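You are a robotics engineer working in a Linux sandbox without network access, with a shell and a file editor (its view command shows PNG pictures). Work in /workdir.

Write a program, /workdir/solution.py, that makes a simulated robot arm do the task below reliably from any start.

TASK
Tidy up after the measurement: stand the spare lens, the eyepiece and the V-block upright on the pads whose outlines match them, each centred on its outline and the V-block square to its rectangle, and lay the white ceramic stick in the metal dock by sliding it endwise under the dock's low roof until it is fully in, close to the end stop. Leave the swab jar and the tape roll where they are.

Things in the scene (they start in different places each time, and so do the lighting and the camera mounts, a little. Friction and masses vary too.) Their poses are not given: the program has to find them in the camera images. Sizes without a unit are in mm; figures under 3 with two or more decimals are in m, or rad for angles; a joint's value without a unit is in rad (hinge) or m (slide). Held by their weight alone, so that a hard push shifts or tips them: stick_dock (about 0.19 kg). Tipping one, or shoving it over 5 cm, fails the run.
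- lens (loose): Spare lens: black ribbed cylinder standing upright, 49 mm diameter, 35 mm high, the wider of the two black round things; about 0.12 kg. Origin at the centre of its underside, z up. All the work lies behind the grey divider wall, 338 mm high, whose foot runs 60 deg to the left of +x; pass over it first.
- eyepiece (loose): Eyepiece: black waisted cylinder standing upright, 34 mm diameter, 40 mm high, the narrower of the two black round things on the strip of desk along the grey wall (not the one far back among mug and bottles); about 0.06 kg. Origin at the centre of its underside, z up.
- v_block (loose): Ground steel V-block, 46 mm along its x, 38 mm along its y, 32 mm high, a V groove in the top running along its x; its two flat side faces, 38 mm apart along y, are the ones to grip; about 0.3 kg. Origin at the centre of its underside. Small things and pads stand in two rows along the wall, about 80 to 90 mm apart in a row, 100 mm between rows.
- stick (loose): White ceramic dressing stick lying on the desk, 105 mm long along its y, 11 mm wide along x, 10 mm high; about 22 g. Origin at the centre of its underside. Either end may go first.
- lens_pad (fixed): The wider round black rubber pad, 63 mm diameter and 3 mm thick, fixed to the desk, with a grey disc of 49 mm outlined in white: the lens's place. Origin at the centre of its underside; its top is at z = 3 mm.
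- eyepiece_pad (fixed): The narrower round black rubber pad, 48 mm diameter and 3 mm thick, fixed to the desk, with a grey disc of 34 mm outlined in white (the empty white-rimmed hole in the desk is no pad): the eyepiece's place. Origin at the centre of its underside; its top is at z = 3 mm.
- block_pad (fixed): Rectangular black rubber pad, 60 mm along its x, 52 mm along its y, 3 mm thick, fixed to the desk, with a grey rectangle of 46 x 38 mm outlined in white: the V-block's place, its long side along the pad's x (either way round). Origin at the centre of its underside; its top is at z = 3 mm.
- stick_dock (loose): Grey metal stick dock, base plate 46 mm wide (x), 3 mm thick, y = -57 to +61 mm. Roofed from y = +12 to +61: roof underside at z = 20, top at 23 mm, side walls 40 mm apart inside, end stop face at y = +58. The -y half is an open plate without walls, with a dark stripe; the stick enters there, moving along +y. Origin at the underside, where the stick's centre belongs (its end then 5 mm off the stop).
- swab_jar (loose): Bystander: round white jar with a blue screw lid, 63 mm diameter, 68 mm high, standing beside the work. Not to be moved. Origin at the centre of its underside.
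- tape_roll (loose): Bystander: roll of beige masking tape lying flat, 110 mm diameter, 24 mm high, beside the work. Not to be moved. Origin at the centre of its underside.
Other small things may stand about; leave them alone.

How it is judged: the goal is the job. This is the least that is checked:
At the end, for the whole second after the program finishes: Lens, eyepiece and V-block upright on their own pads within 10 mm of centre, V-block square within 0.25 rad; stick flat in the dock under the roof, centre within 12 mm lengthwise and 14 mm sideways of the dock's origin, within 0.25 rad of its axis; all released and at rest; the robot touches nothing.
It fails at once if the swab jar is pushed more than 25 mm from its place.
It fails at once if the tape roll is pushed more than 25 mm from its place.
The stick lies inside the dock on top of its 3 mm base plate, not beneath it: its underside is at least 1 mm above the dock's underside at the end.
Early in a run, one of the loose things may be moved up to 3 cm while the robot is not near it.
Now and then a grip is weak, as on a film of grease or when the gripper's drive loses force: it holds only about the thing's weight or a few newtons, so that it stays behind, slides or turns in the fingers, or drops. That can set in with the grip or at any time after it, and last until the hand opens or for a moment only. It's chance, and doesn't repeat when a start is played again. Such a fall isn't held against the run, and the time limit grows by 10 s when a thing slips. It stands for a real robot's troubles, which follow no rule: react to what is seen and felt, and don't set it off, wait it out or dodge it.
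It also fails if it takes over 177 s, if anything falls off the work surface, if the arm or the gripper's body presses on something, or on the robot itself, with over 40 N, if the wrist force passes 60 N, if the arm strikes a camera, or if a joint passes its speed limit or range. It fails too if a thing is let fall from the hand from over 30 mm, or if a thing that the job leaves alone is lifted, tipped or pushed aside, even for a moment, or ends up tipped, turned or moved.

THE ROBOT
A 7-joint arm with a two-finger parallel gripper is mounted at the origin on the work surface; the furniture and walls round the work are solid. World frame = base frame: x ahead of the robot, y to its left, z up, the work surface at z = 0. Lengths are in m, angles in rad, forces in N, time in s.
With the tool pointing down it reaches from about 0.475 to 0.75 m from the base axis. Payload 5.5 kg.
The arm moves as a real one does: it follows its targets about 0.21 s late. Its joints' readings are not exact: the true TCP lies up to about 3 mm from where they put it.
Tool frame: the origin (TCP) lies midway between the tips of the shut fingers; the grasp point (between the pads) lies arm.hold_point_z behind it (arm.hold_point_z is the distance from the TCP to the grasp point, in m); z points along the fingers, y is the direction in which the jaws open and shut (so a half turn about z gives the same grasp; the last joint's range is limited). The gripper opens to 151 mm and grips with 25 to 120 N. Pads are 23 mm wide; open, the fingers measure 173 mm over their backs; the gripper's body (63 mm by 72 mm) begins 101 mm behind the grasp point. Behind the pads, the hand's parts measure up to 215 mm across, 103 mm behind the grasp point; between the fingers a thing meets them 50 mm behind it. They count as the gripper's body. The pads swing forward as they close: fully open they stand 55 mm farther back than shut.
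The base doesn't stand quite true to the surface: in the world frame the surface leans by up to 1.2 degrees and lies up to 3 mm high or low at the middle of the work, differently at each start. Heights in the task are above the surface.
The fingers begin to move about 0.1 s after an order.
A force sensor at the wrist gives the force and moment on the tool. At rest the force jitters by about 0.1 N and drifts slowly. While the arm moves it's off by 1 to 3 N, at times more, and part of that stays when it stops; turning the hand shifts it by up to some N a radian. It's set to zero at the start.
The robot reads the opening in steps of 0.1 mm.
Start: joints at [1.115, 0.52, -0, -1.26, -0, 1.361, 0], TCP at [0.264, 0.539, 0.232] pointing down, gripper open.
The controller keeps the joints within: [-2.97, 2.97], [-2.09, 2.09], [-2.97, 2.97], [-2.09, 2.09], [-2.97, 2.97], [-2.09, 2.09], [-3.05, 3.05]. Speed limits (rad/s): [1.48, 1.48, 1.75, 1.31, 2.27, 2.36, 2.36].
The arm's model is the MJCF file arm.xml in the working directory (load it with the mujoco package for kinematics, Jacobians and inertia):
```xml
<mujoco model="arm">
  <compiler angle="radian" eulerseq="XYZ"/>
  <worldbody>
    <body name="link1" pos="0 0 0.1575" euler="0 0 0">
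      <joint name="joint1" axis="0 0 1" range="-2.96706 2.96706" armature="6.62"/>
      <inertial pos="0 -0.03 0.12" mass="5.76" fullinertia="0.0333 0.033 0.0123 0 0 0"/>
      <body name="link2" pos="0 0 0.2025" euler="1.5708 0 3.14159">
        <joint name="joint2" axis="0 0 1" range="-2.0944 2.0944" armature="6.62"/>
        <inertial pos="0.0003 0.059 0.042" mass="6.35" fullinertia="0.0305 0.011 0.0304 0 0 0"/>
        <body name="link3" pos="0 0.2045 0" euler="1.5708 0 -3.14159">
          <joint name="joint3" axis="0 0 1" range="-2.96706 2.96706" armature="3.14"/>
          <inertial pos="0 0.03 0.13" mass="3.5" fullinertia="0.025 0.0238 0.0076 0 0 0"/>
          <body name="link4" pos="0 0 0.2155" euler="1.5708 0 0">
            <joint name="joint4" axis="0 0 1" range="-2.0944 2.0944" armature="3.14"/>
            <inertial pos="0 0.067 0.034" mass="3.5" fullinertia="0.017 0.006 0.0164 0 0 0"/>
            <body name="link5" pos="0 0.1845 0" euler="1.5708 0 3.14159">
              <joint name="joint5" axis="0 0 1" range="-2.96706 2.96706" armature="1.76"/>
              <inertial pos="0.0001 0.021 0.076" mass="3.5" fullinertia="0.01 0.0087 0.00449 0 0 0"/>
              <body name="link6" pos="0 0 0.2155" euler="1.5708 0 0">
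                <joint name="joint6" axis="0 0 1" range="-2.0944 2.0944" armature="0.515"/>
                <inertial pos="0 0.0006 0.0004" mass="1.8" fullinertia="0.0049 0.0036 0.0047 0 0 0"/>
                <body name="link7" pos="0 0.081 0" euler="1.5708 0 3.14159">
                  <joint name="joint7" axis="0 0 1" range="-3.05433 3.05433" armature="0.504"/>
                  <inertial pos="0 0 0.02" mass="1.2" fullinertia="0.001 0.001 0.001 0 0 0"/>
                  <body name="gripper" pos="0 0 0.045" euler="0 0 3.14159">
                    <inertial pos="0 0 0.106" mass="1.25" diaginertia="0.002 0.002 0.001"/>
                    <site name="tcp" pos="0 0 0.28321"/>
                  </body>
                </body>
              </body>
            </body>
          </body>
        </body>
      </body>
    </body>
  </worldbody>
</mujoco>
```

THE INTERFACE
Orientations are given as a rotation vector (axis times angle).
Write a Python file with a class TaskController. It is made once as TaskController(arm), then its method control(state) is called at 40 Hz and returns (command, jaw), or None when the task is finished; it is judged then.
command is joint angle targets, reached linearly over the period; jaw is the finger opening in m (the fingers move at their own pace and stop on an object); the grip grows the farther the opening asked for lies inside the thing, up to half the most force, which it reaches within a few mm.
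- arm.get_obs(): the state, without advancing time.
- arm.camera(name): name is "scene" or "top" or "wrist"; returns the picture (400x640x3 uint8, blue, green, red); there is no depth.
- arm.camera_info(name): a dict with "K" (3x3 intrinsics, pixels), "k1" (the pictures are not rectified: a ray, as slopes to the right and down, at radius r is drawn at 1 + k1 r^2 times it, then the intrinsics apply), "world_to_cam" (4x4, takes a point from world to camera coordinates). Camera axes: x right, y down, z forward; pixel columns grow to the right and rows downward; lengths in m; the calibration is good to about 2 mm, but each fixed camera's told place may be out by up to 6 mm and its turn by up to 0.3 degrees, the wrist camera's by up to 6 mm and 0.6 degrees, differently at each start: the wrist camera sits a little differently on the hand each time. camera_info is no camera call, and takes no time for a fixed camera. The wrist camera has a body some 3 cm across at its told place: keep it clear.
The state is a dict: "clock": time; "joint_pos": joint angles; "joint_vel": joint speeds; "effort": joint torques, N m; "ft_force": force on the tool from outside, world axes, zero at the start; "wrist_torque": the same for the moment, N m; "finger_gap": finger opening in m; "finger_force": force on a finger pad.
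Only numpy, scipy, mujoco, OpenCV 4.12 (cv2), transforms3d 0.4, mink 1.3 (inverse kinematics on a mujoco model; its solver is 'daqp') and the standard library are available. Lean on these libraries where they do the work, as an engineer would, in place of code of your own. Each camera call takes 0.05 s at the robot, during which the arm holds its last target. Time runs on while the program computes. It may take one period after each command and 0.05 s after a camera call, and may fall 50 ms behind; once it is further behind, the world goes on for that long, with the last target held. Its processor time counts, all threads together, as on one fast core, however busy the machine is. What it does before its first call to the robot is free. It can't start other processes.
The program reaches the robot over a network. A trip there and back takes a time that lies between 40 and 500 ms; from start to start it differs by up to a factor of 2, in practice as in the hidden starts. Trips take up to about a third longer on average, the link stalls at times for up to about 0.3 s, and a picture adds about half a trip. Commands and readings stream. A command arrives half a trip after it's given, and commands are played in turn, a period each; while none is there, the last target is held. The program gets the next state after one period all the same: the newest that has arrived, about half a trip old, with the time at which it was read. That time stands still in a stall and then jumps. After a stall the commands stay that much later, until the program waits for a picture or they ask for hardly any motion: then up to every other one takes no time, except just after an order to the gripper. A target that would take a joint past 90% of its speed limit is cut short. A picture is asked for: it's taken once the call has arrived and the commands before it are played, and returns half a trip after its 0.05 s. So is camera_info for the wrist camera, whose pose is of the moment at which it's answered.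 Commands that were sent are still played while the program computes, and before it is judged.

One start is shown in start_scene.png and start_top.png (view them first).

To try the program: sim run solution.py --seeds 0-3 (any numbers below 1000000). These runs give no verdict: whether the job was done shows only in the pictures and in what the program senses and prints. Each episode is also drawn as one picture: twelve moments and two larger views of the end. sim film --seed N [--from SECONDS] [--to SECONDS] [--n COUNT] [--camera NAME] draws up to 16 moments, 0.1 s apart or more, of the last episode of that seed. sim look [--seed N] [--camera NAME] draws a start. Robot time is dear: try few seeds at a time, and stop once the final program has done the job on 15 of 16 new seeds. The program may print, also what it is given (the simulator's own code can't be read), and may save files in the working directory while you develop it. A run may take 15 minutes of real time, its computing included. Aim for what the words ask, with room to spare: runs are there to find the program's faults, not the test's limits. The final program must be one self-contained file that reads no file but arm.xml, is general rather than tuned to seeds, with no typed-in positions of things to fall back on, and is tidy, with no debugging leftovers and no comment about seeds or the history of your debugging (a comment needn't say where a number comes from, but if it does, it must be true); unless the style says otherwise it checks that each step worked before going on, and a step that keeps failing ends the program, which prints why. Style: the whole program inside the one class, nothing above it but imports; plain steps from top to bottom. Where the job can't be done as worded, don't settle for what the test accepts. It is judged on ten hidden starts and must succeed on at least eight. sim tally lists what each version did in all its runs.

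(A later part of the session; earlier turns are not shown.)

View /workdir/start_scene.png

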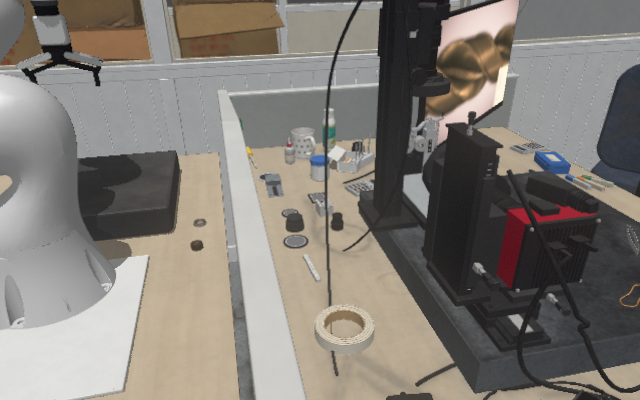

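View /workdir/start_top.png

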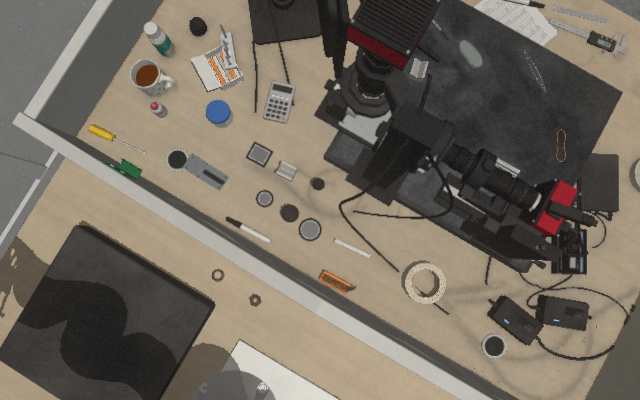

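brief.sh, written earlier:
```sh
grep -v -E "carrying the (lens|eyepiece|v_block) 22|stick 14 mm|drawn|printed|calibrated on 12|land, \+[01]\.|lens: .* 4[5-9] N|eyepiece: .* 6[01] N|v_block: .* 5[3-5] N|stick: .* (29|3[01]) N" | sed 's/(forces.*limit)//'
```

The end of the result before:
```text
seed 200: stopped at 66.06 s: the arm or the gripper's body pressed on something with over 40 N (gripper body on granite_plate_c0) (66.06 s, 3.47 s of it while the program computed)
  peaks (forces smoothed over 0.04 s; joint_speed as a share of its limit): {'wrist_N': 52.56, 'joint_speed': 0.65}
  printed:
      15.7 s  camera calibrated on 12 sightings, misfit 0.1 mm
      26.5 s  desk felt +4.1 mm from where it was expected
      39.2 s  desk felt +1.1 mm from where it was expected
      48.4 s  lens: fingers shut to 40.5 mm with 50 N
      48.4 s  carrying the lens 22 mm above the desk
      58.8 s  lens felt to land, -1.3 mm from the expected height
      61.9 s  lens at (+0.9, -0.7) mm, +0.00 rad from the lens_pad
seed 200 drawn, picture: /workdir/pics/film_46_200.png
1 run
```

```bash
cd /workdir && cat -n solution.py
```

```bash
cd /workdir && sim film --seed 200 --from 63 --to 66.1 --n 8 --camera wrist; sim film --seed 200 --from 63 --to 66.1 --n 8 --camera scene; cat brief.sh; sim tally
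```

```text
     1	import cv2
     2	import mink
     3	import mujoco
     4	import numpy as np
     5	from scipy.optimize import least_squares
     6	from scipy.spatial.distance import cdist
     7	from scipy.spatial.transform import Rotation
     8	
     9	
    10	class TaskController:
    11	    """Stands three parts on their pads and slides the stick into its dock.
    12	
    13	    Everything is in the strip frame: the base frame turned so that x points across the divider
    14	    wall and y along it. A thing's pose is (x, y, yaw), the hand's is (x, y, z, yaw).
    15	    Steps are generators that yield one command per period; run() lists them in order.
    16	    """
    17	
    18	    PERIOD = 0.025
    19	    STRIP = np.array([[0.47, -0.15], [0.685, 0.55]])  # corners of the reachable desk behind the wall
    20	    MIDDLE = STRIP.mean(axis=0)
    21	    HAND_MIN_X = 0.435  # no part of the hand goes nearer to the wall
    22	    COLUMN = np.array([[0.72, -0.045], [0.85, 0.035]])  # corners of the measuring machine's column
    23	    MACHINE_CORNER = (0.70, 0.15)  # its base, taller than the parts, lies beyond this x and below this y
    24	    BESIDE_MACHINE = 0.025  # least height of the fingertips at which the knuckles pass over that base
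    25	    WRIST_ROOM = 0.128  # distance that the middle of the arm's wrist keeps from the column
    26	    WRIST_BACK = 0.41  # from the TCP to the middle of the wrist
    27	    LEANS = np.linspace(0.0, 0.25, 6)
    28	    VIEW_X = (0.53, 0.585)  # the hand's range across the strip when it looks: clear of wall and column
    29	    # Viewpoints for a part, tried in turn: (hand's x, how far the part lies ahead of the TCP, extra height).
    30	    VIEWS = ((0.585, 0.055, 0.0), (0.53, 0.055, 0.0), (0.585, 0.115, 0.03), (0.53, 0.115, 0.03), (0.585, 0.055, 0.15))
    31	    OVER_WALL = 0.37
    32	    OVER_THINGS = 0.085
    33	    ALONG = np.pi / 2  # hand yaw with the jaws across the rows and the camera clear of the wall
    34	    FULL_OPEN = 0.151
    35	    KNUCKLE_HEIGHT = 0.045  # above the fingertips; from there up the hand is much wider
    36	    PLATE = 0.003  # thickness of the pads and of the dock's base plate
    37	    TRIES = 4
    38	
    39	    # Solids: (colour, round?, size x, size y, centre y, bottom, top) in mm, in painting order.
    40	    # The things are listed from the lowest layer up.
    41	    DESK, BLACK, PALE = 0, 1, 2
    42	    SOLIDS = {
    43	        "lens_pad": [(BLACK, True, 63, 63, 0, 0, 3), (PALE, True, 51, 51, 0, 3, 3)],
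    44	        "block_pad": [(BLACK, False, 60, 52, 0, 0, 3), (PALE, False, 48, 40, 0, 3, 3)],
    45	        "eyepiece_pad": [(BLACK, True, 48, 48, 0, 0, 3), (PALE, True, 36, 36, 0, 3, 3)],
    46	        "hole": [(PALE, True, 66, 66, 0, 0, 1), (BLACK, True, 48, 48, 0, 1, 1)],
    47	        "dock": [(PALE, False, 46, 118, 2, 0, 3), (BLACK, False, 13, 66, -21, 3, 3),
    48	                 (PALE, False, 46, 49, 36.5, 3, 23)],
    49	        "jar": [(PALE, True, 63, 63, 0, 0, 68)],
    50	        "lens": [(BLACK, True, 46.5, 46.5, 0, 0, 27), (BLACK, True, 43, 43, 0, 27, 35)],
    51	        "eyepiece": [(BLACK, True, 32.5, 32.5, 0, 0, 18), (BLACK, True, 26, 26, 0, 18, 40)],
    52	        "v_block": [(PALE, False, 46, 38, 0, 0, 22), (PALE, False, 46, 10, -14, 22, 32),
    53	                    (PALE, False, 46, 10, 14, 22, 32)],
    54	        "stick": [(PALE, False, 11, 105, 0, 0, 10)],
    55	    }
    56	    PADS = ("lens_pad", "block_pad", "eyepiece_pad")
    57	    IN_ROWS = (*PADS, "lens", "eyepiece", "v_block")
    58	    YAW_PERIOD = {"block_pad": np.pi, "dock": 2 * np.pi, "v_block": np.pi, "stick": np.pi}
    59	    HOME = {"stick": "dock", "lens": "lens_pad", "eyepiece": "eyepiece_pad", "v_block": "block_pad"}
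    60	    # Grips: (width between the jaws, height of the thing, how far the fingertips reach down it).
    61	    GRIP = {"lens": (0.043, 0.035, 0.015), "eyepiece": (0.026, 0.040, 0.015),
    62	            "v_block": (0.038, 0.032, 0.015), "stick": (0.011, 0.010, 0.0075)}
    63	    JAW_ROOM, SQUEEZE = 0.02, 0.004  # the opening asked for beyond that width, and short of it
    64	    FIRM = 20.0  # least finger force with which a thing is lifted
    65	    STICK_ENTRY = -0.0475  # stick's centre along the dock, lying on the plate just before the roof
    66	    STICK_IN = 0.001  # the same when fully in
    67	
    68	    def __init__(self, arm):
    69	        cv2.setNumThreads(1)
    70	        self.arm = arm
    71	        self.model = mujoco.MjModel.from_xml_path("arm.xml")
    72	        self.data = mujoco.MjData(self.model)
    73	        self.ik = mink.Configuration(self.model)
    74	        self.reach = mink.FrameTask("tcp", "site", position_cost=1.0, orientation_cost=1.0)
    75	        self.elbow_up = mink.PostureTask(self.model, cost=[0, 0, 0.3, 0, 0, 0, 0])
    76	        self.elbow_up.set_target(np.zeros(7))
    77	        self.strip_to_world = self.transform([0, 0, -np.pi / 6], [0, 0, 0])
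    78	        self.jaw = self.FULL_OPEN
    79	        self.lean = 0.0  # the hand's tilt about the jaws' axis, the wrist towards the camera's side
    80	        self.holding = False
    81	        self.last_felt = None  # where the fingers last felt the thing between them
    82	        self.poses = {}
    83	        self.top_matches = {}  # how well each thing fitted in the top camera's picture
    84	        self.plane = np.zeros(3)  # desk height at the middle of the strip, and its two slopes
    85	        self.sightings = []  # (pad, hand frame, direction in the wrist camera)
    86	        self.touches = []  # points at which the fingertips met the desk
    87	        self.steps = self.run()
    88	
    89	    def control(self, state):
    90	        self.state = state
    91	        if self.holding and state["finger_force"] > 1.0:
    92	            self.last_felt = self.hand_frame()[:2, 3]
    93	        try:
    94	            return next(self.steps, None)
    95	        except RuntimeError as reason:
    96	            self.say(f"stopped: {reason}")
    97	            return None
    98	
    99	    def say(self, text):
   100	        print(f"{self.state['clock']:6.1f} s  {text}")
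   101	
   102	    # ---------------------------------------------------------------- the job
   103	
   104	    def run(self):
   105	        self.find_everything()
   106	        yield from self.cross_wall()
   107	        overview = yield from self.take_picture()
   108	        self.identify_rows(overview)
   109	        yield from self.calibrate_camera(overview)
   110	        for name in sorted(("dock", "stick"), key=lambda n: -self.poses[n][1]):
   111	            yield from self.touch_desk_beside(name)
   112	        for _ in range(self.TRIES):
   113	            yield from self.look_over_strip()
   114	            todo = [name for name in self.HOME if not self.is_home(name)]
   115	            handled = False
   116	            while todo:
   117	                name = self.choose_next(todo)
   118	                handled |= yield from self.put_away(name)
   119	                todo.remove(name)
   120	            if not handled:
   121	                self.say("done: everything is in its place")
   122	                return
   123	        raise RuntimeError("things do not stay in their places")
   124	
   125	    def find_everything(self):
   126	        """Rough poses from the top camera, and the wrist camera's told mounting."""
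   127	        self.ik.update(self.state["joint_pos"])
   128	        hand = self.hand_frame()
   129	        self.target = np.r_[hand[:3, 3], np.arctan2(hand[1, 0], hand[0, 0])]
   130	        self.wrist_info = self.arm.camera_info("wrist")
   131	        self.mount = self.told_mount = np.linalg.inv(hand) @ self.told_frame(self.wrist_info)
   132	        info = self.arm.camera_info("top")
   133	        for _ in range(self.TRIES):
   134	            view = self.make_view(self.arm.camera("top"), info, self.told_frame(info))
   135	            self.top_matches = {name: self.locate(view, name, None) for name in self.SOLIDS}
   136	            missing = [name for name in ("dock", "stick", "jar") if not self.top_matches[name]]
   137	            if not missing:
   138	                return
   139	        raise RuntimeError(f"the top camera does not show {missing}")
   140	
   141	    def cross_wall(self):
   142	        """Rise while swinging towards the wall, then pass over it to the middle of the strip."""
   143	        start, middle = self.target[:2], self.MIDDLE
   144	        before_wall = 0.7 * start + 0.3 * middle
   145	        before_wall *= np.linalg.norm(start) / np.linalg.norm(before_wall)
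   146	        yield from self.move([*before_wall, self.OVER_WALL, self.ALONG / 2], speed=0.35)
   147	        yield from self.move([*middle, self.OVER_WALL, -self.ALONG], speed=0.35)
   148	
   149	    def identify_rows(self, overview):
   150	        """Search for the pads and parts again with the wrist camera, and trust the camera that fits better."""
   151	        from_top = {name: self.poses.pop(name) for name in self.IN_ROWS if name in self.poses}
   152	        worst = min([self.locate(overview, name, None) for name in self.IN_ROWS])
   153	        worst_from_top = min(self.top_matches[name] for name in self.IN_ROWS)
   154	        if worst_from_top > worst:
   155	            self.poses.update(from_top)
   156	        elif not worst:
   157	            raise RuntimeError("neither camera shows all the pads and parts")
   158	
   159	    def calibrate_camera(self, overview):
   160	        """See the pads from opposite sides, which tells their places from the mounting's error."""
   161	        views = [overview]
   162	        for yaw in (-self.ALONG, 0.0, self.ALONG):
   163	            yield from self.move([*self.target[:2], 0.16, yaw])
   164	            views.append((yield from self.take_picture()))
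   165	        for _ in range(2):
   166	            self.sightings = []
   167	            for view in views:
   168	                view["frame"] = view["hand"] @ self.mount
   169	                self.sight_pads(view)
   170	            misfit = self.fit_geometry()
   171	        if {pad for pad, _, _ in self.sightings} != set(self.PADS) or misfit > 0.003:
   172	            raise RuntimeError("the wrist camera's views of the pads do not agree")
   173	        for name in self.SOLIDS:
   174	            if name in self.poses and name not in self.PADS:
   175	                self.locate(overview, name, 0.045)
   176	        self.say(f"camera calibrated on {len(self.sightings)} sightings, misfit {misfit * 1e3:.1f} mm")
   177	
   178	    def touch_desk_beside(self, name):
   179	        """Measure the desk's height with the shut fingers on a bare spot beside a thing."""
   180	        self.jaw = 0.0
   181	        view = yield from self.look_at(name)
   182	        self.sight_pads(view)
   183	        spots = self.poses[name][:2] + np.mgrid[-0.05:0.051:0.005, -0.11:0.111:0.01].reshape(2, -1).T
   184	        tips = spots[:, None] + np.mgrid[-0.018:0.019:0.003, -0.018:0.019:0.003].reshape(2, -1).T
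   185	        colours, seen = self.sample(view, tips)
   186	        bare = (colours[..., self.DESK] * seen).mean(axis=1) > 0.97
   187	        bare &= self.clearance(tips, above=0.0) > 0.004
   188	        bare &= self.clearance(spots[:, None] + self.knuckles(0.0)[:, ::-1], self.KNUCKLE_HEIGHT) > 0.012
   189	        if not bare.any():
   190	            raise RuntimeError(f"no bare desk to touch beside the {name}")
   191	        cramped = np.maximum(self.VIEW_X[0] - spots[:, 0], 0) + self.wrist_intrusion(spots, self.ALONG, 0.0)
   192	        cost = np.linalg.norm((spots - self.poses[name][:2]) * [3, 1], axis=1) + 20 * cramped
   193	        spot = spots[bare][cost[bare].argmin()]
   194	        desk, doubt = self.desk_height(spot), 0.009 if self.touches else 0.012
   195	        yield from self.move([*spot, self.OVER_THINGS, self.ALONG])
   196	        yield from self.move([*spot, desk + doubt, self.ALONG])
   197	        if not (yield from self.lower_to_contact(desk, desk - 0.012)):
   198	            raise RuntimeError(f"the desk was not felt beside the {name}")
   199	        self.touches.append(self.target[:3].copy())
   200	        self.say(f"desk felt {(self.target[2] - desk) * 1e3:+.1f} mm from where it was expected")
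   201	        self.fit_geometry()
   202	
   203	    def look_over_strip(self):
   204	        """Bring the poses of all the loose things up to date."""
   205	        yield from self.rise()
   206	        self.jaw = self.FULL_OPEN
   207	        yield from self.move([*self.MIDDLE, 0.24, self.ALONG])
   208	        self.locate_loose((yield from self.take_picture()))
   209	
   210	    def choose_next(self, todo):
   211	        """A thing whose place is free; of those, the nearest one with the lowest way there."""
   212	        def cost(name):
   213	            place = self.footprint(name, self.landing(name))
   214	            room = self.clearance(place, 2 * self.PLATE, (name, "dock"))
   215	            if name != "stick" and "stick" in todo:  # leave room for the stick's tail before the dock
   216	                room = min(room, cdist(place, self.footprint("stick", self.landing("stick"))).min())
   217	            _, lift, _ = self.choose_route(name)
   218	            return max(0.008 - room, 0.0), lift > 0.03, np.linalg.norm(self.poses[name][:2] - self.target[:2])
   219	        return min(todo, key=cost)
   220	
   221	    def put_away(self, name):
   222	        """Look, act and look again until the thing is seen in its place; True if it had to be handled."""
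   223	        self.jaw = self.GRIP[name][0] + self.JAW_ROOM
   224	        if name == "stick":
   225	            yield from self.look_at("dock")
   226	        yield from self.look_at(name)
   227	        astray = not self.is_home(name)
   228	        for _ in range(self.TRIES + (name == "stick")):
   229	            if self.is_home(name):
   230	                break
   231	            if name == "stick" and self.stick_lies_on_plate():
   232	                yield from self.slide_stick_in()
   233	            else:
   234	                yield from self.carry(name)
   235	            yield from self.look_at(name)
   236	        x, y, yaw = self.offset(name)
   237	        report = f"{name} at ({x * 1e3:+.1f}, {y * 1e3:+.1f}) mm, {yaw:+.2f} rad from the {self.HOME[name]}"
   238	        if not self.is_home(name):
   239	            raise RuntimeError(f"{report} after repeated tries")
   240	        self.say(report)
   241	        return astray
   242	
   243	    def carry(self, name):
   244	        """Pick a thing up, take it to its place as low as the way allows, and set it down by feel."""
   245	        start, goal = self.poses[name], self.landing(name)
   246	        route, lift, lean = self.choose_route(name)
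   247	        pick_yaw, place_yaw = route[0, 2], route[-1, 2]
   248	        if not (yield from self.grip(name, start[:2], pick_yaw, lean)):
< truncated lines 249-561 >
...is=0)
   562	        image /= np.percentile(light[bare], 97)
   563	
   564	        # A smudge on the glass veils dark things with the desk's colour; the nearest black shows how much.
   565	        light, tint = light_and_tint(cv2.GaussianBlur(image, (3, 3), 0.5))
   566	        greyness = desk_tint - cv2.blur(tint, (3, 3))
   567	        valley = light < cv2.erode(light, np.ones((5, 5), np.uint8)) + 0.01
   568	        black = (light < 0.3) | (valley & (light < 0.52) & (greyness > 0.027) & (greyness < 0.077))
   569	        nearest_black = cv2.erode(np.where(black, light, np.float32(1)), np.ones((17, 17), np.uint8))
   570	        veil = cv2.blur(np.clip(nearest_black - 0.18, 0, 0.25) * (nearest_black < 1), (7, 7))[..., None]
   571	        light, tint = light_and_tint(np.maximum(image - veil * desk_colour, 0) / (1 - veil))
   572	
   573	        tint = np.where(light < 0.4, cv2.medianBlur(tint, 3), tint)  # it is noisy in the dark
   574	        desk = ramp(tint - desk_tint, -0.065, -0.03) * ramp(light, 0.22, 0.33)
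   575	        ratings = np.dstack([desk, (1 - desk) * ramp(light, 0.5, 0.36), (1 - desk) * ramp(light, 0.27, 0.38)])
   576	        # A pixel on a black edge takes its tint from the brighter side, so it is shared out by brightness.
   577	        darkest, brightest = cv2.erode(light, None), cv2.dilate(light, None)
   578	        edge = (darkest < 0.33) & (brightest > 0.45)
   579	        share = (edge * (brightest - light) / (brightest - darkest + 1e-3))[..., None]
   580	        view["layers"][..., :3] = ratings * (1 - share) + np.eye(3, dtype=np.float32)[self.BLACK] * share
   581	        return view
   582	
   583	    def sample(self, view, xy):
   584	        """A view's ratings at a 2-D array of desk points, and whether the camera sees each."""
   585	        pixels = self.project(view, np.dstack([xy, self.desk_height(xy)])).astype(np.float32)
   586	        values = cv2.remap(view["layers"], pixels, None, cv2.INTER_LINEAR)
   587	        return values[..., :3], values[..., 3] > 0.99
   588	
   589	    def locate_loose(self, view):
   590	        """Update the loose things that a view shows, and return how well each fits."""
   591	        # A part on its pad shows little of itself, so the pad is measured afresh in the same picture.
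   592	        for name, home in self.HOME.items():
   593	            if home in self.PADS and np.hypot(*self.offset(name)[:2]) < 0.015:
   594	                self.locate(view, home, 0.004)
   595	        return {name: self.locate(view, name, 0.045) for name in ("dock", "lens", "eyepiece", "v_block", "stick")}
   596	
   597	    def locate(self, view, name, search, least_shown=0.9):
   598	        """Update a thing's pose by matching its silhouette near its last pose (search None: anywhere).
   599	
   600	        Returns how well it fits, or 0 if it is not found.
   601	        """
   602	        low, high = self.STRIP
   603	        if search:
   604	            pose = self.poses[name]
   605	            if not self.sample(view, self.footprint(name, pose)[None])[1].mean() > 0.4:
   606	                return 0.0
   607	            low, high = np.maximum(low, pose[:2] - search), np.minimum(high, pose[:2] + search)
   608	        period = self.YAW_PERIOD.get(name, 0.0)
   609	        yaws = np.arange(-period / 2, period / 2, 0.1) if period else np.zeros(1)
   610	        if search and name in ("dock", "block_pad"):
   611	            yaws = pose[2] + 0.1 * np.arange(-3, 4)
   612	        pose, _, _ = self.match(view, name, low, high, yaws, 0.002)
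   613	        yaws = pose[2] + (0.02 * np.arange(-4, 5) if period else np.zeros(1))
   614	        slack, cell = (0.005, 0.0007) if search else (0.02, 0.001)
   615	        pose, match, shown = self.match(view, name, pose[:2] - slack, pose[:2] + slack, yaws, cell)
   616	        if match < 0.35 or shown < least_shown:
   617	            return 0.0
   618	        self.poses[name] = pose
   619	        return match
   620	
   621	    def match(self, view, name, low, high, yaws, cell):
   622	        """Best pose in a window, how well it fits (1 at best), and the share of the thing in view.
   623	
   624	        The picture is laid flat on the desk. A pose scores where the thing's colours explain it
   625	        better than the other known things do, and loses for wrong colour in it or just round it.
   626	        """
   627	        centre = (low + high) / 2
   628	        shapes = [self.silhouette(view, name, [*centre, yaw]) for yaw in yaws]
   629	        corners = np.vstack([outline for shape in shapes for _, outline in shape])
   630	        rim = int(round(0.004 / cell))
   631	        origin = corners.min(axis=0) - (rim + 1) * cell
   632	        size = np.ceil(np.ptp(corners, axis=0) / cell).astype(int) + 2 * rim + 3
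   633	        shifts = np.ceil((high - low) / 2 / cell).astype(int)
   634	        field_origin, field_size = origin - shifts * cell, size + 2 * shifts
   635	        colours, seen = self.sample(view, field_origin + cell * np.mgrid[:field_size[0], :field_size[1]].T)
   636	
   637	        others = [(other, self.silhouette(view, other, self.poses[other]))
   638	                  for other in self.SOLIDS if other in self.poses and other != name]
   639	        behind = self.paint([s for _, shape in others for s in shape], field_origin, field_size, cell)
   640	        covers = self.SOLIDS if name in self.PADS else ["stick"] if name == "dock" else []
   641	        hidden = self.paint([s for other, shape in others if other in covers for s in shape],
   642	                            field_origin, field_size, cell) > 0
   643	        explained = np.take_along_axis(colours, behind[..., None], axis=2)
   644	        gain = colours - explained - 0.5 * (1 - colours)
   645	        gain[..., self.DESK] = explained[..., 0] - 1
   646	        gain[~seen | hidden] = 0
   647	
   648	        labels = [self.paint(shape, origin, size, cell) for shape in shapes]
   649	        disc = cv2.getStructuringElement(cv2.MORPH_ELLIPSE, (2 * rim + 1, 2 * rim + 1))
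   650	        templates = [np.dstack([(cv2.dilate(label, disc) > 0) & (label == 0), label == self.BLACK,
   651	                                label == self.PALE]).astype(np.float32) for label in labels]
   652	        scores = np.array([cv2.matchTemplate(gain, template, cv2.TM_CCORR) for template in templates])
   653	        if name in ("lens", "eyepiece") and name in self.poses:
   654	            # Black on a black rim fits a range of poses equally well: of those, prefer the expected one.
   655	            places = centre + cell * (np.mgrid[:scores.shape[2], :scores.shape[1]].T - shifts)
   656	            away = np.minimum(np.linalg.norm(places - self.poses[name][:2], axis=-1), 0.01)
   657	            scores -= 0.005 * np.count_nonzero(labels[0]) * away / 0.001
   658	        k, row, col = best = np.unravel_index(scores.argmax(), scores.shape)
   659	        inside, under = labels[k] > 0, np.s_[row:row + size[1], col:col + size[0]]
   660	        telling = inside & (labels[k] != behind[under]) & (seen & ~hidden)[under]
   661	        evidence = ((colours - explained)[under] * templates[k])[telling].sum()
   662	
   663	        peak = scores - (scores[best] - 0.02 * telling.sum() - 1)
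   664	        near = np.argwhere(peak > 0)
   665	        near = near[abs(near - best).max(axis=1) <= 5]
   666	        k, row, col = np.average(near, axis=0, weights=peak[tuple(near.T)])
   667	        pose = np.r_[centre + (np.array([col, row]) - shifts) * cell, np.interp(k, range(len(yaws)), yaws)]
   668	        return pose, evidence / max(telling.sum(), 0.1 * inside.sum()), seen[under][inside].mean()
   669	
   670	    def silhouette(self, view, name, pose):
   671	        """The coloured outlines that a thing's solids cover on the desk, seen from the camera."""
   672	        eye = view["frame"][:3, 3]
   673	        above_desk = eye[2] - self.desk_height(np.asarray(pose[:2]))
   674	        base = self.rest_height(name, pose[:2]) - self.desk_height(np.asarray(pose[:2]))
   675	        shape = []
   676	        for solid in self.SOLIDS[name]:
   677	            rays = self.placed(self.outline(solid), pose) - eye[:2]
   678	            shape.append((solid[0], np.vstack([eye[:2] + rays * above_desk / (above_desk - base - z / 1e3)
   679	                                               for z in solid[5:]])))
   680	        return shape
   681	
   682	    @staticmethod
   683	    def paint(shape, origin, size, cell):
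   684	        label = np.zeros(size[::-1], np.uint8)
   685	        for colour, outline in shape:
   686	            points = (outline - origin) / cell
   687	            points -= 0.4 * np.sign(points - points.mean(axis=0))  # the fill also draws its border
   688	            hull = cv2.convexHull(np.round(points * 16).astype(np.int32))
   689	            cv2.fillConvexPoly(label, hull, colour, shift=4)
   690	        return label
   691	
   692	    def sight_pads(self, view):
   693	        """Note the directions in which the wrist camera sees the pads."""
   694	        for pad in self.PADS:
   695	            if self.locate(view, pad, 0.03):
   696	                xy = self.poses[pad][:2]
   697	                point = np.linalg.inv(view["frame"]) @ [*xy, self.desk_height(xy) + self.PLATE, 1]
   698	                self.sightings.append((pad, view["hand"], point[:3]))
   699	
   700	    def fit_geometry(self):
   701	        """Fit the camera mounting, desk plane and pad centres to the sightings and touches; returns the misfit."""
   702	        spread = np.array([0.006] * 3 + [0.0035] * 3 + [0.004, 0.012, 0.012])
   703	        touch_spread, sighting_spread = 0.0002, 0.0003
   704	
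   705	        def residuals(x):
   706	            self.mount = self.told_mount @ self.transform(x[:3], x[3:6])
   707	            self.plane = x[6:9]
   708	            for pad, xy in zip(self.PADS, x[9:].reshape(-1, 2)):
   709	                self.poses[pad][:2] = xy
   710	            misses = []
   711	            for pad, hand, direction in self.sightings:
   712	                frame, xy = hand @ self.mount, self.poses[pad][:2]
   713	                eye, ray = frame[:3, 3], frame[:3, :3] @ direction
   714	                misses.extend(eye[:2] + ray[:2] * (self.desk_height(xy) + self.PLATE - eye[2]) / ray[2] - xy)
   715	            heights = [point[2] - self.desk_height(point[:2]) for point in self.touches]
   716	            return np.r_[x[:9] / spread, np.array(heights) / touch_spread, np.array(misses) / sighting_spread]
   717	
   718	        guess = np.r_[np.zeros(9), np.ravel([self.poses[pad][:2] for pad in self.PADS])]
   719	        fit = least_squares(residuals, guess, x_scale=0.001, loss="soft_l1", f_scale=2.0)
   720	        misses = residuals(fit.x)[9 + len(self.touches):] * sighting_spread
   721	        return np.sqrt(np.mean(misses ** 2)) if len(misses) else np.inf
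   722	
   723	    @staticmethod
   724	    def project(view, points):
   725	        local = (points - view["frame"][:3, 3]) @ view["frame"][:3, :3]
   726	        slopes = local[..., :2] / np.maximum(local[..., 2:], 0.01)
   727	        slopes *= 1 + view["k1"] * np.minimum((slopes ** 2).sum(axis=-1, keepdims=True), 2.0)
   728	        return slopes * np.diag(view["K"])[:2] + view["K"][:2, 2]
   729	
   730	    def told_frame(self, info):
   731	        return np.linalg.inv(info["world_to_cam"] @ self.strip_to_world)
   732	
   733	    # ---------------------------------------------------------------- geometry
   734	
   735	    def desk_height(self, xy):
   736	        return self.plane[0] + (xy - self.MIDDLE) @ self.plane[1:]
   737	
   738	    def rest_height(self, name, xy):
   739	        """Height of a thing's underside: on the desk, or on a pad or the dock's plate."""
   740	        xy = np.asarray(xy)
   741	        supports = [n for n in (*self.PADS, "dock") if name in self.HOME and n in self.poses]
   742	        raised = any(self.distance(xy, n, self.SOLIDS[n][0]) < (0.02 if name == "stick" else 0.0) for n in supports)
   743	        return self.desk_height(xy) + self.PLATE * raised
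   744	
   745	    def clearance(self, points, above, ignoring=()):
   746	        """Least distance from each set of points to the known solids that stand higher than a height."""
   747	        distances = [self.distance(points, name, solid) for name in self.poses if name not in ignoring
   748	                     for solid in self.SOLIDS[name] if solid[6] / 1e3 + self.PLATE * (name in self.HOME) > above]
   749	        return np.min(distances, axis=(0, -1)) if distances else np.ones(points.shape[:-2])
   750	
   751	    def distance(self, points, name, solid):
   752	        """Signed distance in plan from points to one solid of a thing."""
   753	        pose = self.poses[name]
   754	        local = self.placed(points - pose[:2], [0, 0, -pose[2]]) - [0, solid[4] / 1e3]
   755	        if solid[1]:
   756	            return np.linalg.norm(local, axis=-1) - solid[2] / 2e3
   757	        beyond = abs(local) - np.array(solid[2:4]) / 2e3
   758	        return np.linalg.norm(np.maximum(beyond, 0), axis=-1) + np.minimum(beyond.max(axis=-1), 0)
   759	
   760	    def footprint(self, name, pose):
   761	        return self.placed(self.outline(self.SOLIDS[name][0]), pose)
   762	
   763	    @staticmethod
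   764	    def outline(solid):
   765	        """Points round a solid's plan, in its thing's frame."""
   766	        angles = np.linspace(0, 2 * np.pi, 32, endpoint=False)
   767	        unit = np.c_[np.cos(angles), np.sin(angles)]
   768	        if not solid[1]:
   769	            unit /= abs(unit).max(axis=1, keepdims=True)
   770	        return unit * solid[2:4] / 2e3 + [0, solid[4] / 1e3]
   771	
   772	    @staticmethod
   773	    def fingers(half_gap):
   774	        """Points on the backs of the fingers in plan, x towards the camera."""
   775	        return np.array([[x, side * (half_gap + 0.013)] for x in (-0.012, 0, 0.012) for side in (-1, 1)])
   776	
   777	    @staticmethod
   778	    def knuckles(half_gap):
   779	        """The same for the links above the fingers."""
   780	        return np.array([[x, side * (half_gap + 0.04)] for x in (-0.028, 0, 0.028) for side in (-1, -0.5, 0.5, 1)])
   781	
   782	    @staticmethod
   783	    def placed(points, pose):
   784	        """Plan points given in the frame of a pose, in the strip frame."""
   785	        x, y = np.moveaxis(np.asarray(points, dtype=float), -1, 0)
   786	        cos, sin = np.cos(pose[2]), np.sin(pose[2])
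   787	        return np.stack([pose[0] + cos * x - sin * y, pose[1] + sin * x + cos * y], axis=-1)
   788	
   789	    @staticmethod
   790	    def transform(rotation_vector, position):
   791	        frame = np.eye(4)
   792	        frame[:3, :3], frame[:3, 3] = Rotation.from_rotvec(rotation_vector).as_matrix(), position
   793	        return frame
```

```text
picture: /workdir/pics/part_5_200.png
picture: /workdir/pics/part_6_200.png
grep -v -E "carrying the (lens|eyepiece|v_block) 22|stick 14 mm|drawn|printed|calibrated on 12|land, \+[01]\.|lens: .* 4[5-9] N|eyepiece: .* 6[01] N|v_block: .* 5[3-5] N|stick: .* (29|3[01]) N" | sed 's/(forces.*limit)//'
versions 1-5: 15 runs
version 6, dev.py: 6 runs, on seeds 5-10; peak wrist force 26 N, highest fall 0 mm, largest shift of a thing to be left alone 0 mm
version 7, dev7.py: 1 runs, on seeds 7; peak wrist force 16 N, highest fall 0 mm, largest shift of a thing to be left alone 0 mm
version 8, devdrop.py: 3 runs, on seeds 7,9,11; peak wrist force 21 N, highest fall 7 mm, largest shift of a thing to be left alone 0 mm
version 9, devdrop.py: 2 runs, on seeds 7,12; peak wrist force 26 N, highest fall 10 mm, largest shift of a thing to be left alone 0 mm
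version 10, solution.py: 4 runs, on seeds 100-103; peak wrist force 28 N, highest fall 0 mm, largest shift of a thing to be left alone 0 mm
version 11, solution.py: 4 runs, on seeds 200-203; peak wrist force 23 N, highest fall 0 mm, largest shift of a thing to be left alone 0 mm
version 12, dev7.py: 1 runs, on seeds 201; peak wrist force 17 N, highest fall 0 mm, largest shift of a thing to be left alone 0 mm
version 13, solution.py: 4 runs, on seeds 200-201,300-301; peak wrist force 74 N, highest fall 0 mm, largest shift of a thing to be left alone 0 mm
version 14, dev7.py: 2 runs, on seeds 200,301; peak wrist force 75 N, highest fall 0 mm, largest shift of a thing to be left alone 0 mm
version 15, dev7.py: 1 runs, on seeds 200; peak wrist force 2 N, highest fall 0 mm, largest shift of a thing to be left alone 0 mm
version 16, solution.py: 2 runs, on seeds 200,301; peak wrist force 46 N, highest fall 0 mm, largest shift of a thing to be left alone 0 mm
version 17, solution.py as it stands: 1 runs, on seeds 200; peak wrist force 53 N, highest fall 0 mm, largest shift of a thing to be left alone 0 mm
```

```bash
cd /workdir && sed -n 243,562p solution.py
```

View /workdir/pics/part_5_200.png

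View /workdir/pics/part_6_200.png

```text
    def carry(self, name):
        """Pick a thing up, take it to its place as low as the way allows, and set it down by feel."""
        start, goal = self.poses[name], self.landing(name)
        route, lift, lean = self.choose_route(name)
        pick_yaw, place_yaw = route[0, 2], route[-1, 2]
        if not (yield from self.grip(name, start[:2], pick_yaw, lean)):
            return
        grip_height = self.target[2] - self.rest_height(name, start[:2])
        self.say(f"carrying the {name} {lift * 1e3:.0f} mm above the desk")
        waypoints = [[*xy, self.desk_height(xy) + grip_height + lift, yaw] for *xy, yaw in route]
        # A thing that has slid in the fingers hangs lower, at most by their reach down it.
        landed = self.desk_height(goal[:2]) + self.PLATE + grip_height
        waypoints.append([*goal[:2], landed + self.GRIP[name][2] + 0.002, place_yaw])
        for waypoint in waypoints:
            yield from self.move(waypoint, speed=0.16)
        felt = yield from self.lower_to_contact(landed, landed - 0.005)
        if self.has_slipped():
            self.say(f"{name} slipped from the fingers")
            self.poses[name] = np.r_[self.last_felt, start[2]]
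        else:
            self.say(f"{name} {'felt' if felt else 'not felt'} to land, "
                     f"{(self.target[2] - landed) * 1e3:+.1f} mm from the expected height")
            self.poses[name] = goal
        yield from self.release(self.GRIP[name][0] + self.JAW_ROOM)

    def slide_stick_in(self):
        """Take the stick by its tail, line it up with the dock and slide it under the roof."""
        tail, dock = 0.024, self.poses["dock"]
        stick = np.r_[self.poses["stick"][:2], dock[2] + self.offset("stick")[2]]
        if not (yield from self.grip("stick", self.placed([0, -tail], stick), stick[2] + self.ALONG)):
            return
        grip_height = self.target[2] - self.desk_height(self.target[:2]) + 0.001
        for along, speed in ((self.offset("stick")[1], 0.03), (self.STICK_IN, 0.04)):
            xy = self.placed([0, along - tail], dock)
            yield from self.move([*xy, self.desk_height(xy) + grip_height, dock[2] + self.ALONG], speed)
        yield from self.settle()
        if self.has_slipped():
            self.say("stick slipped from the fingers")
        self.poses["stick"] = np.r_[self.placed([0, tail], np.r_[self.target[:2], dock[2]]), dock[2]]
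        yield from self.release(self.GRIP["stick"][0] + self.JAW_ROOM)

    # ---------------------------------------------------------------- choices and checks

    def landing(self, name):
        """The pose in which a carried thing is set down."""
        home = self.poses[self.HOME[name]]
        return np.r_[self.placed([0, self.STICK_ENTRY * (name == "stick")], home), home[2]]

    def offset(self, name):
        """A thing's pose in the frame of its pad or dock."""
        pose, home = self.poses[name], self.poses[self.HOME[name]]
        yaw = (pose[2] - home[2] + np.pi / 2) % np.pi - np.pi / 2
        return (*self.placed(pose[:2] - home[:2], [0, 0, -home[2]]), yaw * (name in self.YAW_PERIOD))

    def is_home(self, name):
        x, y, yaw = self.offset(name)
        return np.hypot(x, y) < 0.0055 and abs(yaw) < 0.1

    def stick_lies_on_plate(self):
        x, y, yaw = self.offset("stick")
        return abs(x) < 0.012 and -0.055 < y < 0.008 and abs(yaw) < 0.3

    def has_slipped(self):
        return self.holding and self.fingers_empty()

    def fingers_empty(self):
        return self.state["finger_gap"] < self.jaw + 0.0005 and self.state["finger_force"] < 1.0

    def choose_yaw(self, name, pose):
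        """The hand yaw that keeps the fingers clear of other things and the arm clear of the furniture."""
        if name in self.YAW_PERIOD:
            yaws = pose[2] + self.ALONG * (name == "stick") + np.pi * np.arange(-2, 3)
            yaws = yaws[abs(yaws - 0.5) <= np.pi / 2 + 0.5]
        else:
            yaws = self.ALONG + np.radians(np.arange(-45, 76, 15))
        half = (self.GRIP[name][0] + self.JAW_ROOM) / 2
        bulk = np.vstack([self.knuckles(half), self.mount[:2, 3] + [0.02, 0]])

        def cost(yaw):
            hand = [*pose[:2], yaw]
            room = min(self.clearance(self.placed(self.fingers(half), hand), 2 * self.PLATE, (name,)),
                       self.clearance(self.placed(self.knuckles(half), hand), self.KNUCKLE_HEIGHT, (name,)))
            past_limit = self.HAND_MIN_X - self.placed(bulk, hand)[:, 0].min()
            cramped = (max(past_limit, 0) + self.machine_intrusion(self.fingers(half + 0.007), hand)
                       + self.wrist_intrusion(pose[:2], yaw, self.LEANS).min())
            return max(0.012 - room, 0) + 3 * cramped + 0.002 * abs(yaw - self.ALONG)
        return min(yaws, key=cost)

    def choose_route(self, name):
        """The lowest free way, straight or along a lane, so that a dropped thing falls only a little.

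        Returns its waypoints, its height, and the lean that the hand keeps from grip to release.
        """
        start, goal = self.poses[name], self.landing(name)
        a, b = (np.r_[pose[:2], self.choose_yaw(name, pose)] for pose in (start, goal))
        leans = self.LEANS[:1] if name == "stick" else self.LEANS  # the stick is too low for tilted fingers
        intrusions = np.maximum(*(self.wrist_intrusion(end[:2], end[2], leans) for end in (a, b)))
        lean = leans[intrusions.argmin()]
        routes = [np.array([a, b])]
        for x in np.arange(0.51, 0.661, 0.005):
            routes.append(np.array([a, [x, *a[1:]], [x, *b[1:]], b]))
        routes.sort(key=lambda route: np.linalg.norm(np.diff(route[:, :2], axis=0), axis=1).sum())
        width, height, reach = self.GRIP[name]
        load = ((self.footprint(name, [0, 0, start[2] - a[2]])[::2], 0.0),
                (self.fingers(width / 2), height - reach),
                (self.knuckles(width / 2), height - reach + self.KNUCKLE_HEIGHT))
        for lift in (reach + 0.007, 0.029, 0.050):
            for route in routes:
                stations = np.vstack([np.linspace(p, q, 2 + int(np.linalg.norm((q - p)[:2]) / 0.008))
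                                      for p, q in zip(route, route[1:])])
                if self.wrist_intrusion(stations[:, :2], stations[:, 2], lean).max() > intrusions.min() + 0.002:
                    continue
                if all(self.clearance(self.placed(points, stations.T[:, :, None]), lift + z - 0.0055,
                                      (name,)).min() > 0.004 for points, z in load):
                    return route, lift, lean
        return routes[0], self.OVER_THINGS, lean

    def machine_intrusion(self, points, hand):
        """How far points of the hand would reach over the machine's base."""
        x, y = self.placed(points, hand).T
        return max(np.minimum(x - self.MACHINE_CORNER[0], self.MACHINE_CORNER[1] - y).max(), 0)

    def wrist_intrusion(self, xy, yaw, lean):
        """By how much the arm's wrist would be nearer to the column than it should."""
        wrist = xy + self.WRIST_BACK * np.stack([np.sin(lean) * np.cos(yaw), np.sin(lean) * np.sin(yaw)], axis=-1)
        return np.maximum(self.WRIST_ROOM - np.linalg.norm(wrist - np.clip(wrist, *self.COLUMN), axis=-1), 0)

    # ---------------------------------------------------------------- hand and arm

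    def grip(self, name, xy, yaw, lean=0.0):
        """Come down round a thing and shut the fingers; False, with the hand open, if it is not held firmly."""
        width, height, reach = self.GRIP[name]
        tips, opened = self.rest_height(name, xy) + height - reach, width + self.JAW_ROOM
        # Beside the machine's base the hand opens less and takes the thing higher up.
        opened -= min(2 * self.machine_intrusion(self.fingers(opened / 2 + 0.01), [*xy, yaw]), 0.65 * self.JAW_ROOM)
        if name != "stick" and self.machine_intrusion(self.knuckles(opened / 2 - 0.005), [*xy, yaw]):
            tips = max(tips, self.desk_height(xy) + self.BESIDE_MACHINE)
        self.jaw = opened
        yield from self.move([*xy, self.OVER_THINGS, yaw], lean=lean)
        yield from self.move([*xy, tips - self.tip_setback(width), yaw], speed=0.15)
        yield from self.settle()
        for _ in range(self.TRIES):
            for opening in np.linspace(self.jaw, width - self.SQUEEZE, 18):
                self.jaw = opening
                yield self.command(self.target)
            yield from self.wait_for_fingers(width + 0.004)
            gap, force = self.state["finger_gap"], self.state["finger_force"]
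            self.say(f"{name}: fingers shut to {gap * 1e3:.1f} mm with {force:.0f} N")
            between_fingers = not self.fingers_empty() and gap < width + 0.004
            if between_fingers and force > self.FIRM:
                self.holding, self.last_felt = True, xy
                return True
            yield from self.release(opened)
            if not between_fingers:
                break
        return False

    def release(self, opening):
        self.holding, self.jaw = False, opening
        yield from self.wait_until(lambda: self.state["finger_gap"] > opening - 0.003, "the fingers do not open")

    def wait_for_fingers(self, below):
        """Wait until the gap is under a width and has stopped changing."""
        yield from self.wait_until(lambda: self.state["finger_gap"] < below, None, seconds=1.5)
        gap, since = self.state["finger_gap"], self.state["clock"]
        while self.state["clock"] < since + 0.2:
            if abs(self.state["finger_gap"] - gap) > 0.0003:
                gap, since = self.state["finger_gap"], self.state["clock"]
            yield self.command(self.target)

    def lower_to_contact(self, expected, lowest):
        """Creep down until the wrist feels contact, and stay there; False if it feels none.

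        The target never leads the measured height by much, which bounds the force however late
        the readings come.
        """
        yield from self.settle()
        free = self.state["ft_force"][2]
        mark, since = np.inf, self.state["clock"]
        while not self.has_slipped():
            z = self.hand_frame()[2, 3]
            if z < mark - 0.0005:
                mark, since = z, self.state["clock"]
            if self.state["ft_force"][2] - free > 3.0:
                yield self.command([*self.target[:2], z, self.target[3]])
                return True
            if z < lowest or self.state["clock"] > since + 3.0:
                break
            lead = 0.0014 if self.holding and z > expected + 0.004 else 0.0008
            next_z = max(self.target[2] - lead * self.PERIOD / 0.4, z - lead)
            yield self.command([*self.target[:2], next_z, self.target[3]])
        return False

    def rise(self):
        if self.target[2] < self.OVER_THINGS:
            yield from self.move([*self.target[:2], self.OVER_THINGS, self.target[3]])

    def move(self, goal, speed=0.3, lean=None):
        """A smooth straight move. It is given up if the thing in the hand is lost."""
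        start, step = self.target, np.asarray(goal) - self.target
        start_lean, lean_step = self.lean, 0.0 if lean is None else lean - self.lean
        distance, turn = np.linalg.norm(step[:3]) + self.WRIST_BACK * abs(lean_step), abs(step[3])
        duration = max(np.pi / 2 * distance / speed, np.pi / 2 * turn / 1.6,
                       np.sqrt(6 * distance), np.sqrt(0.8 * turn))
        count = int(duration / self.PERIOD) + 1
        force = self.state["ft_force"]
        for k in range(1, count + 1):
            if self.has_slipped():
                return
            if np.linalg.norm(self.state["ft_force"] - force) > 35:
                raise RuntimeError("the hand ran into something")
            progress = (1 - np.cos(np.pi * k / count)) / 2
            self.lean = start_lean + lean_step * progress
            yield self.command(start + step * progress)

    def settle(self):
        yield from self.wait_until(lambda: abs(self.state["joint_pos"] - self.ik.q).max() < 0.0006
                                   and abs(self.state["joint_vel"]).max() < 0.01, None, seconds=2.5)
        if np.linalg.norm(self.hand_frame()[:3, 3] - self.target[:3]) > 0.004:
            yield from self.wait_until(lambda: abs(self.state["joint_pos"] - self.ik.q).max() < 0.002,
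                                       "the arm does not reach its target")

    def wait_until(self, condition, complaint, seconds=3.0):
        """Hold still until a condition is met; running out of time is an error if there is a complaint."""
        deadline = self.state["clock"] + seconds
        while not condition() and self.state["clock"] < deadline:
            yield self.command(self.target)
        if complaint and not condition():
            raise RuntimeError(complaint)

    def command(self, target):
        """Joint targets that put the downward-pointing hand at (x, y, z, yaw), with its present lean."""
        self.target = np.array(target, dtype=float)
        down = Rotation.from_euler("ZYX", [self.target[3], self.lean, np.pi]).as_rotvec()
        self.reach.set_target(mink.SE3.from_matrix(self.strip_to_world @ self.transform(down, self.target[:3])))
        for _ in range(2):
            self.ik.integrate_inplace(mink.solve_ik(self.ik, [self.reach, self.elbow_up], 1.0, "daqp", 1e-8), 1.0)
        return self.ik.q.copy(), self.jaw

    def hand_frame(self):
        """The tool frame according to the latest joint readings."""
        self.data.qpos[:] = self.state["joint_pos"]
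        mujoco.mj_kinematics(self.model, self.data)
        frame = np.eye(4)
        frame[:3, :3], frame[:3, 3] = self.data.site("tcp").xmat.reshape(3, 3), self.data.site("tcp").xpos
        return self.strip_to_world.T @ frame

    @staticmethod
    def tip_setback(gap):
        """How far the fingertips stand behind the TCP: they swing on links, slightly splayed when shut."""
        link, splay = 0.093, 0.009
        return np.sqrt(link ** 2 - splay ** 2) - np.sqrt(link ** 2 - (splay + gap / 2) ** 2)

    # ---------------------------------------------------------------- seeing

    def look_at(self, name):
        """Photograph a thing from above, ahead of the fingers, and update the loose things' poses."""
        yield from self.rise()
        for attempt, (view_x, ahead, higher) in enumerate(self.VIEWS):
            x, y = self.poses[name][:2]
            if name == "stick" and self.stick_lies_on_plate():  # its tail shows even if it stayed behind
                y, z = y - 0.085, 0.15
            elif name in ("dock", "stick"):
                y, z = y - 0.06, 0.12
            else:  # first from between the rows, where a part's top stands out against its pad
                x, y, z = view_x, y - ahead, self.OVER_THINGS
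            yield from self.move([np.clip(x, *self.VIEW_X), y, z + higher, self.ALONG], lean=0.0)
            view = yield from self.take_picture()
            match = self.locate_loose(view)[name]
            if match > (0.6 if attempt < 3 else 0.0):
                return view
            self.say(f"{name} is not seen clearly where it was expected")
            if not match:
                self.locate(view, name, 0.15, least_shown=0.3)
        raise RuntimeError(f"the {name} cannot be found standing on the desk")

    def take_picture(self):
        yield from self.settle()
        image = self.arm.camera("wrist")
        self.state = self.arm.get_obs()
        hand = self.hand_frame()
        view = self.make_view(image, self.wrist_info, hand @ self.mount, self.past_fingers(image.shape))
        view["hand"] = hand
        return view

    def past_fingers(self, shape):
        """Mask of the wrist picture's pixels that the hand does not hide."""
        gap = self.state["finger_gap"]
        half = max(gap / 2 - 0.008, 0.0)
        tips = np.array([[0.02, side * half, -self.tip_setback(gap)] for side in (-1, 1)])
        (left, row), (right, _) = self.project({"frame": self.mount, **self.wrist_info}, tips)
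        inset = 0.22 * (right - left)
        mask = np.zeros(shape[:2], np.uint8)
        mask[:int(row)] = 1
        if half > 0.02:
            cv2.fillConvexPoly(mask, np.int32([[left, row - 1], [right, row - 1],
                                               [right - inset, 290], [left + inset, 290]]), 1)
        return mask

    def make_view(self, image, info, frame, mask=None):
        """Rate each pixel as desk, black or pale. The desk is told by its tint, which shadows leave alone."""
        def ramp(value, zero, one):
            return np.clip((value - zero) / (one - zero), 0, 1)

        def light_and_tint(bgr):
            return bgr.mean(axis=-1), (bgr[..., 2] - bgr[..., 0]) / (bgr[..., 2] + bgr[..., 0] + 0.02)

        # Highlights are compressed, which would take the tint out of a brightly lit desk.
        levels = np.minimum(np.arange(256, dtype=np.float32), 253) / 255
        image = np.where(levels > 0.8, 0.8 + 0.2 * np.arctanh(np.maximum(levels - 0.8, 0) / 0.2), levels)[image]

        mask = np.ones(image.shape[:2], np.uint8) if mask is None else mask
        view = {"frame": frame, "layers": np.dstack([image, mask]), **info}
        (x0, y0), (x1, y1) = self.STRIP
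        colours, seen = self.sample(view, np.mgrid[x0:x1:0.005, y0:y1:0.005].T)
        light, tint = light_and_tint(colours[seen])
        desk_tint = np.percentile(tint, 60)
        bare = abs(tint - desk_tint) < 0.025
        desk_colour = np.median(colours[seen][bare] / light[bare, None], axis=0)
        image /= np.percentile(light[bare], 97)
```

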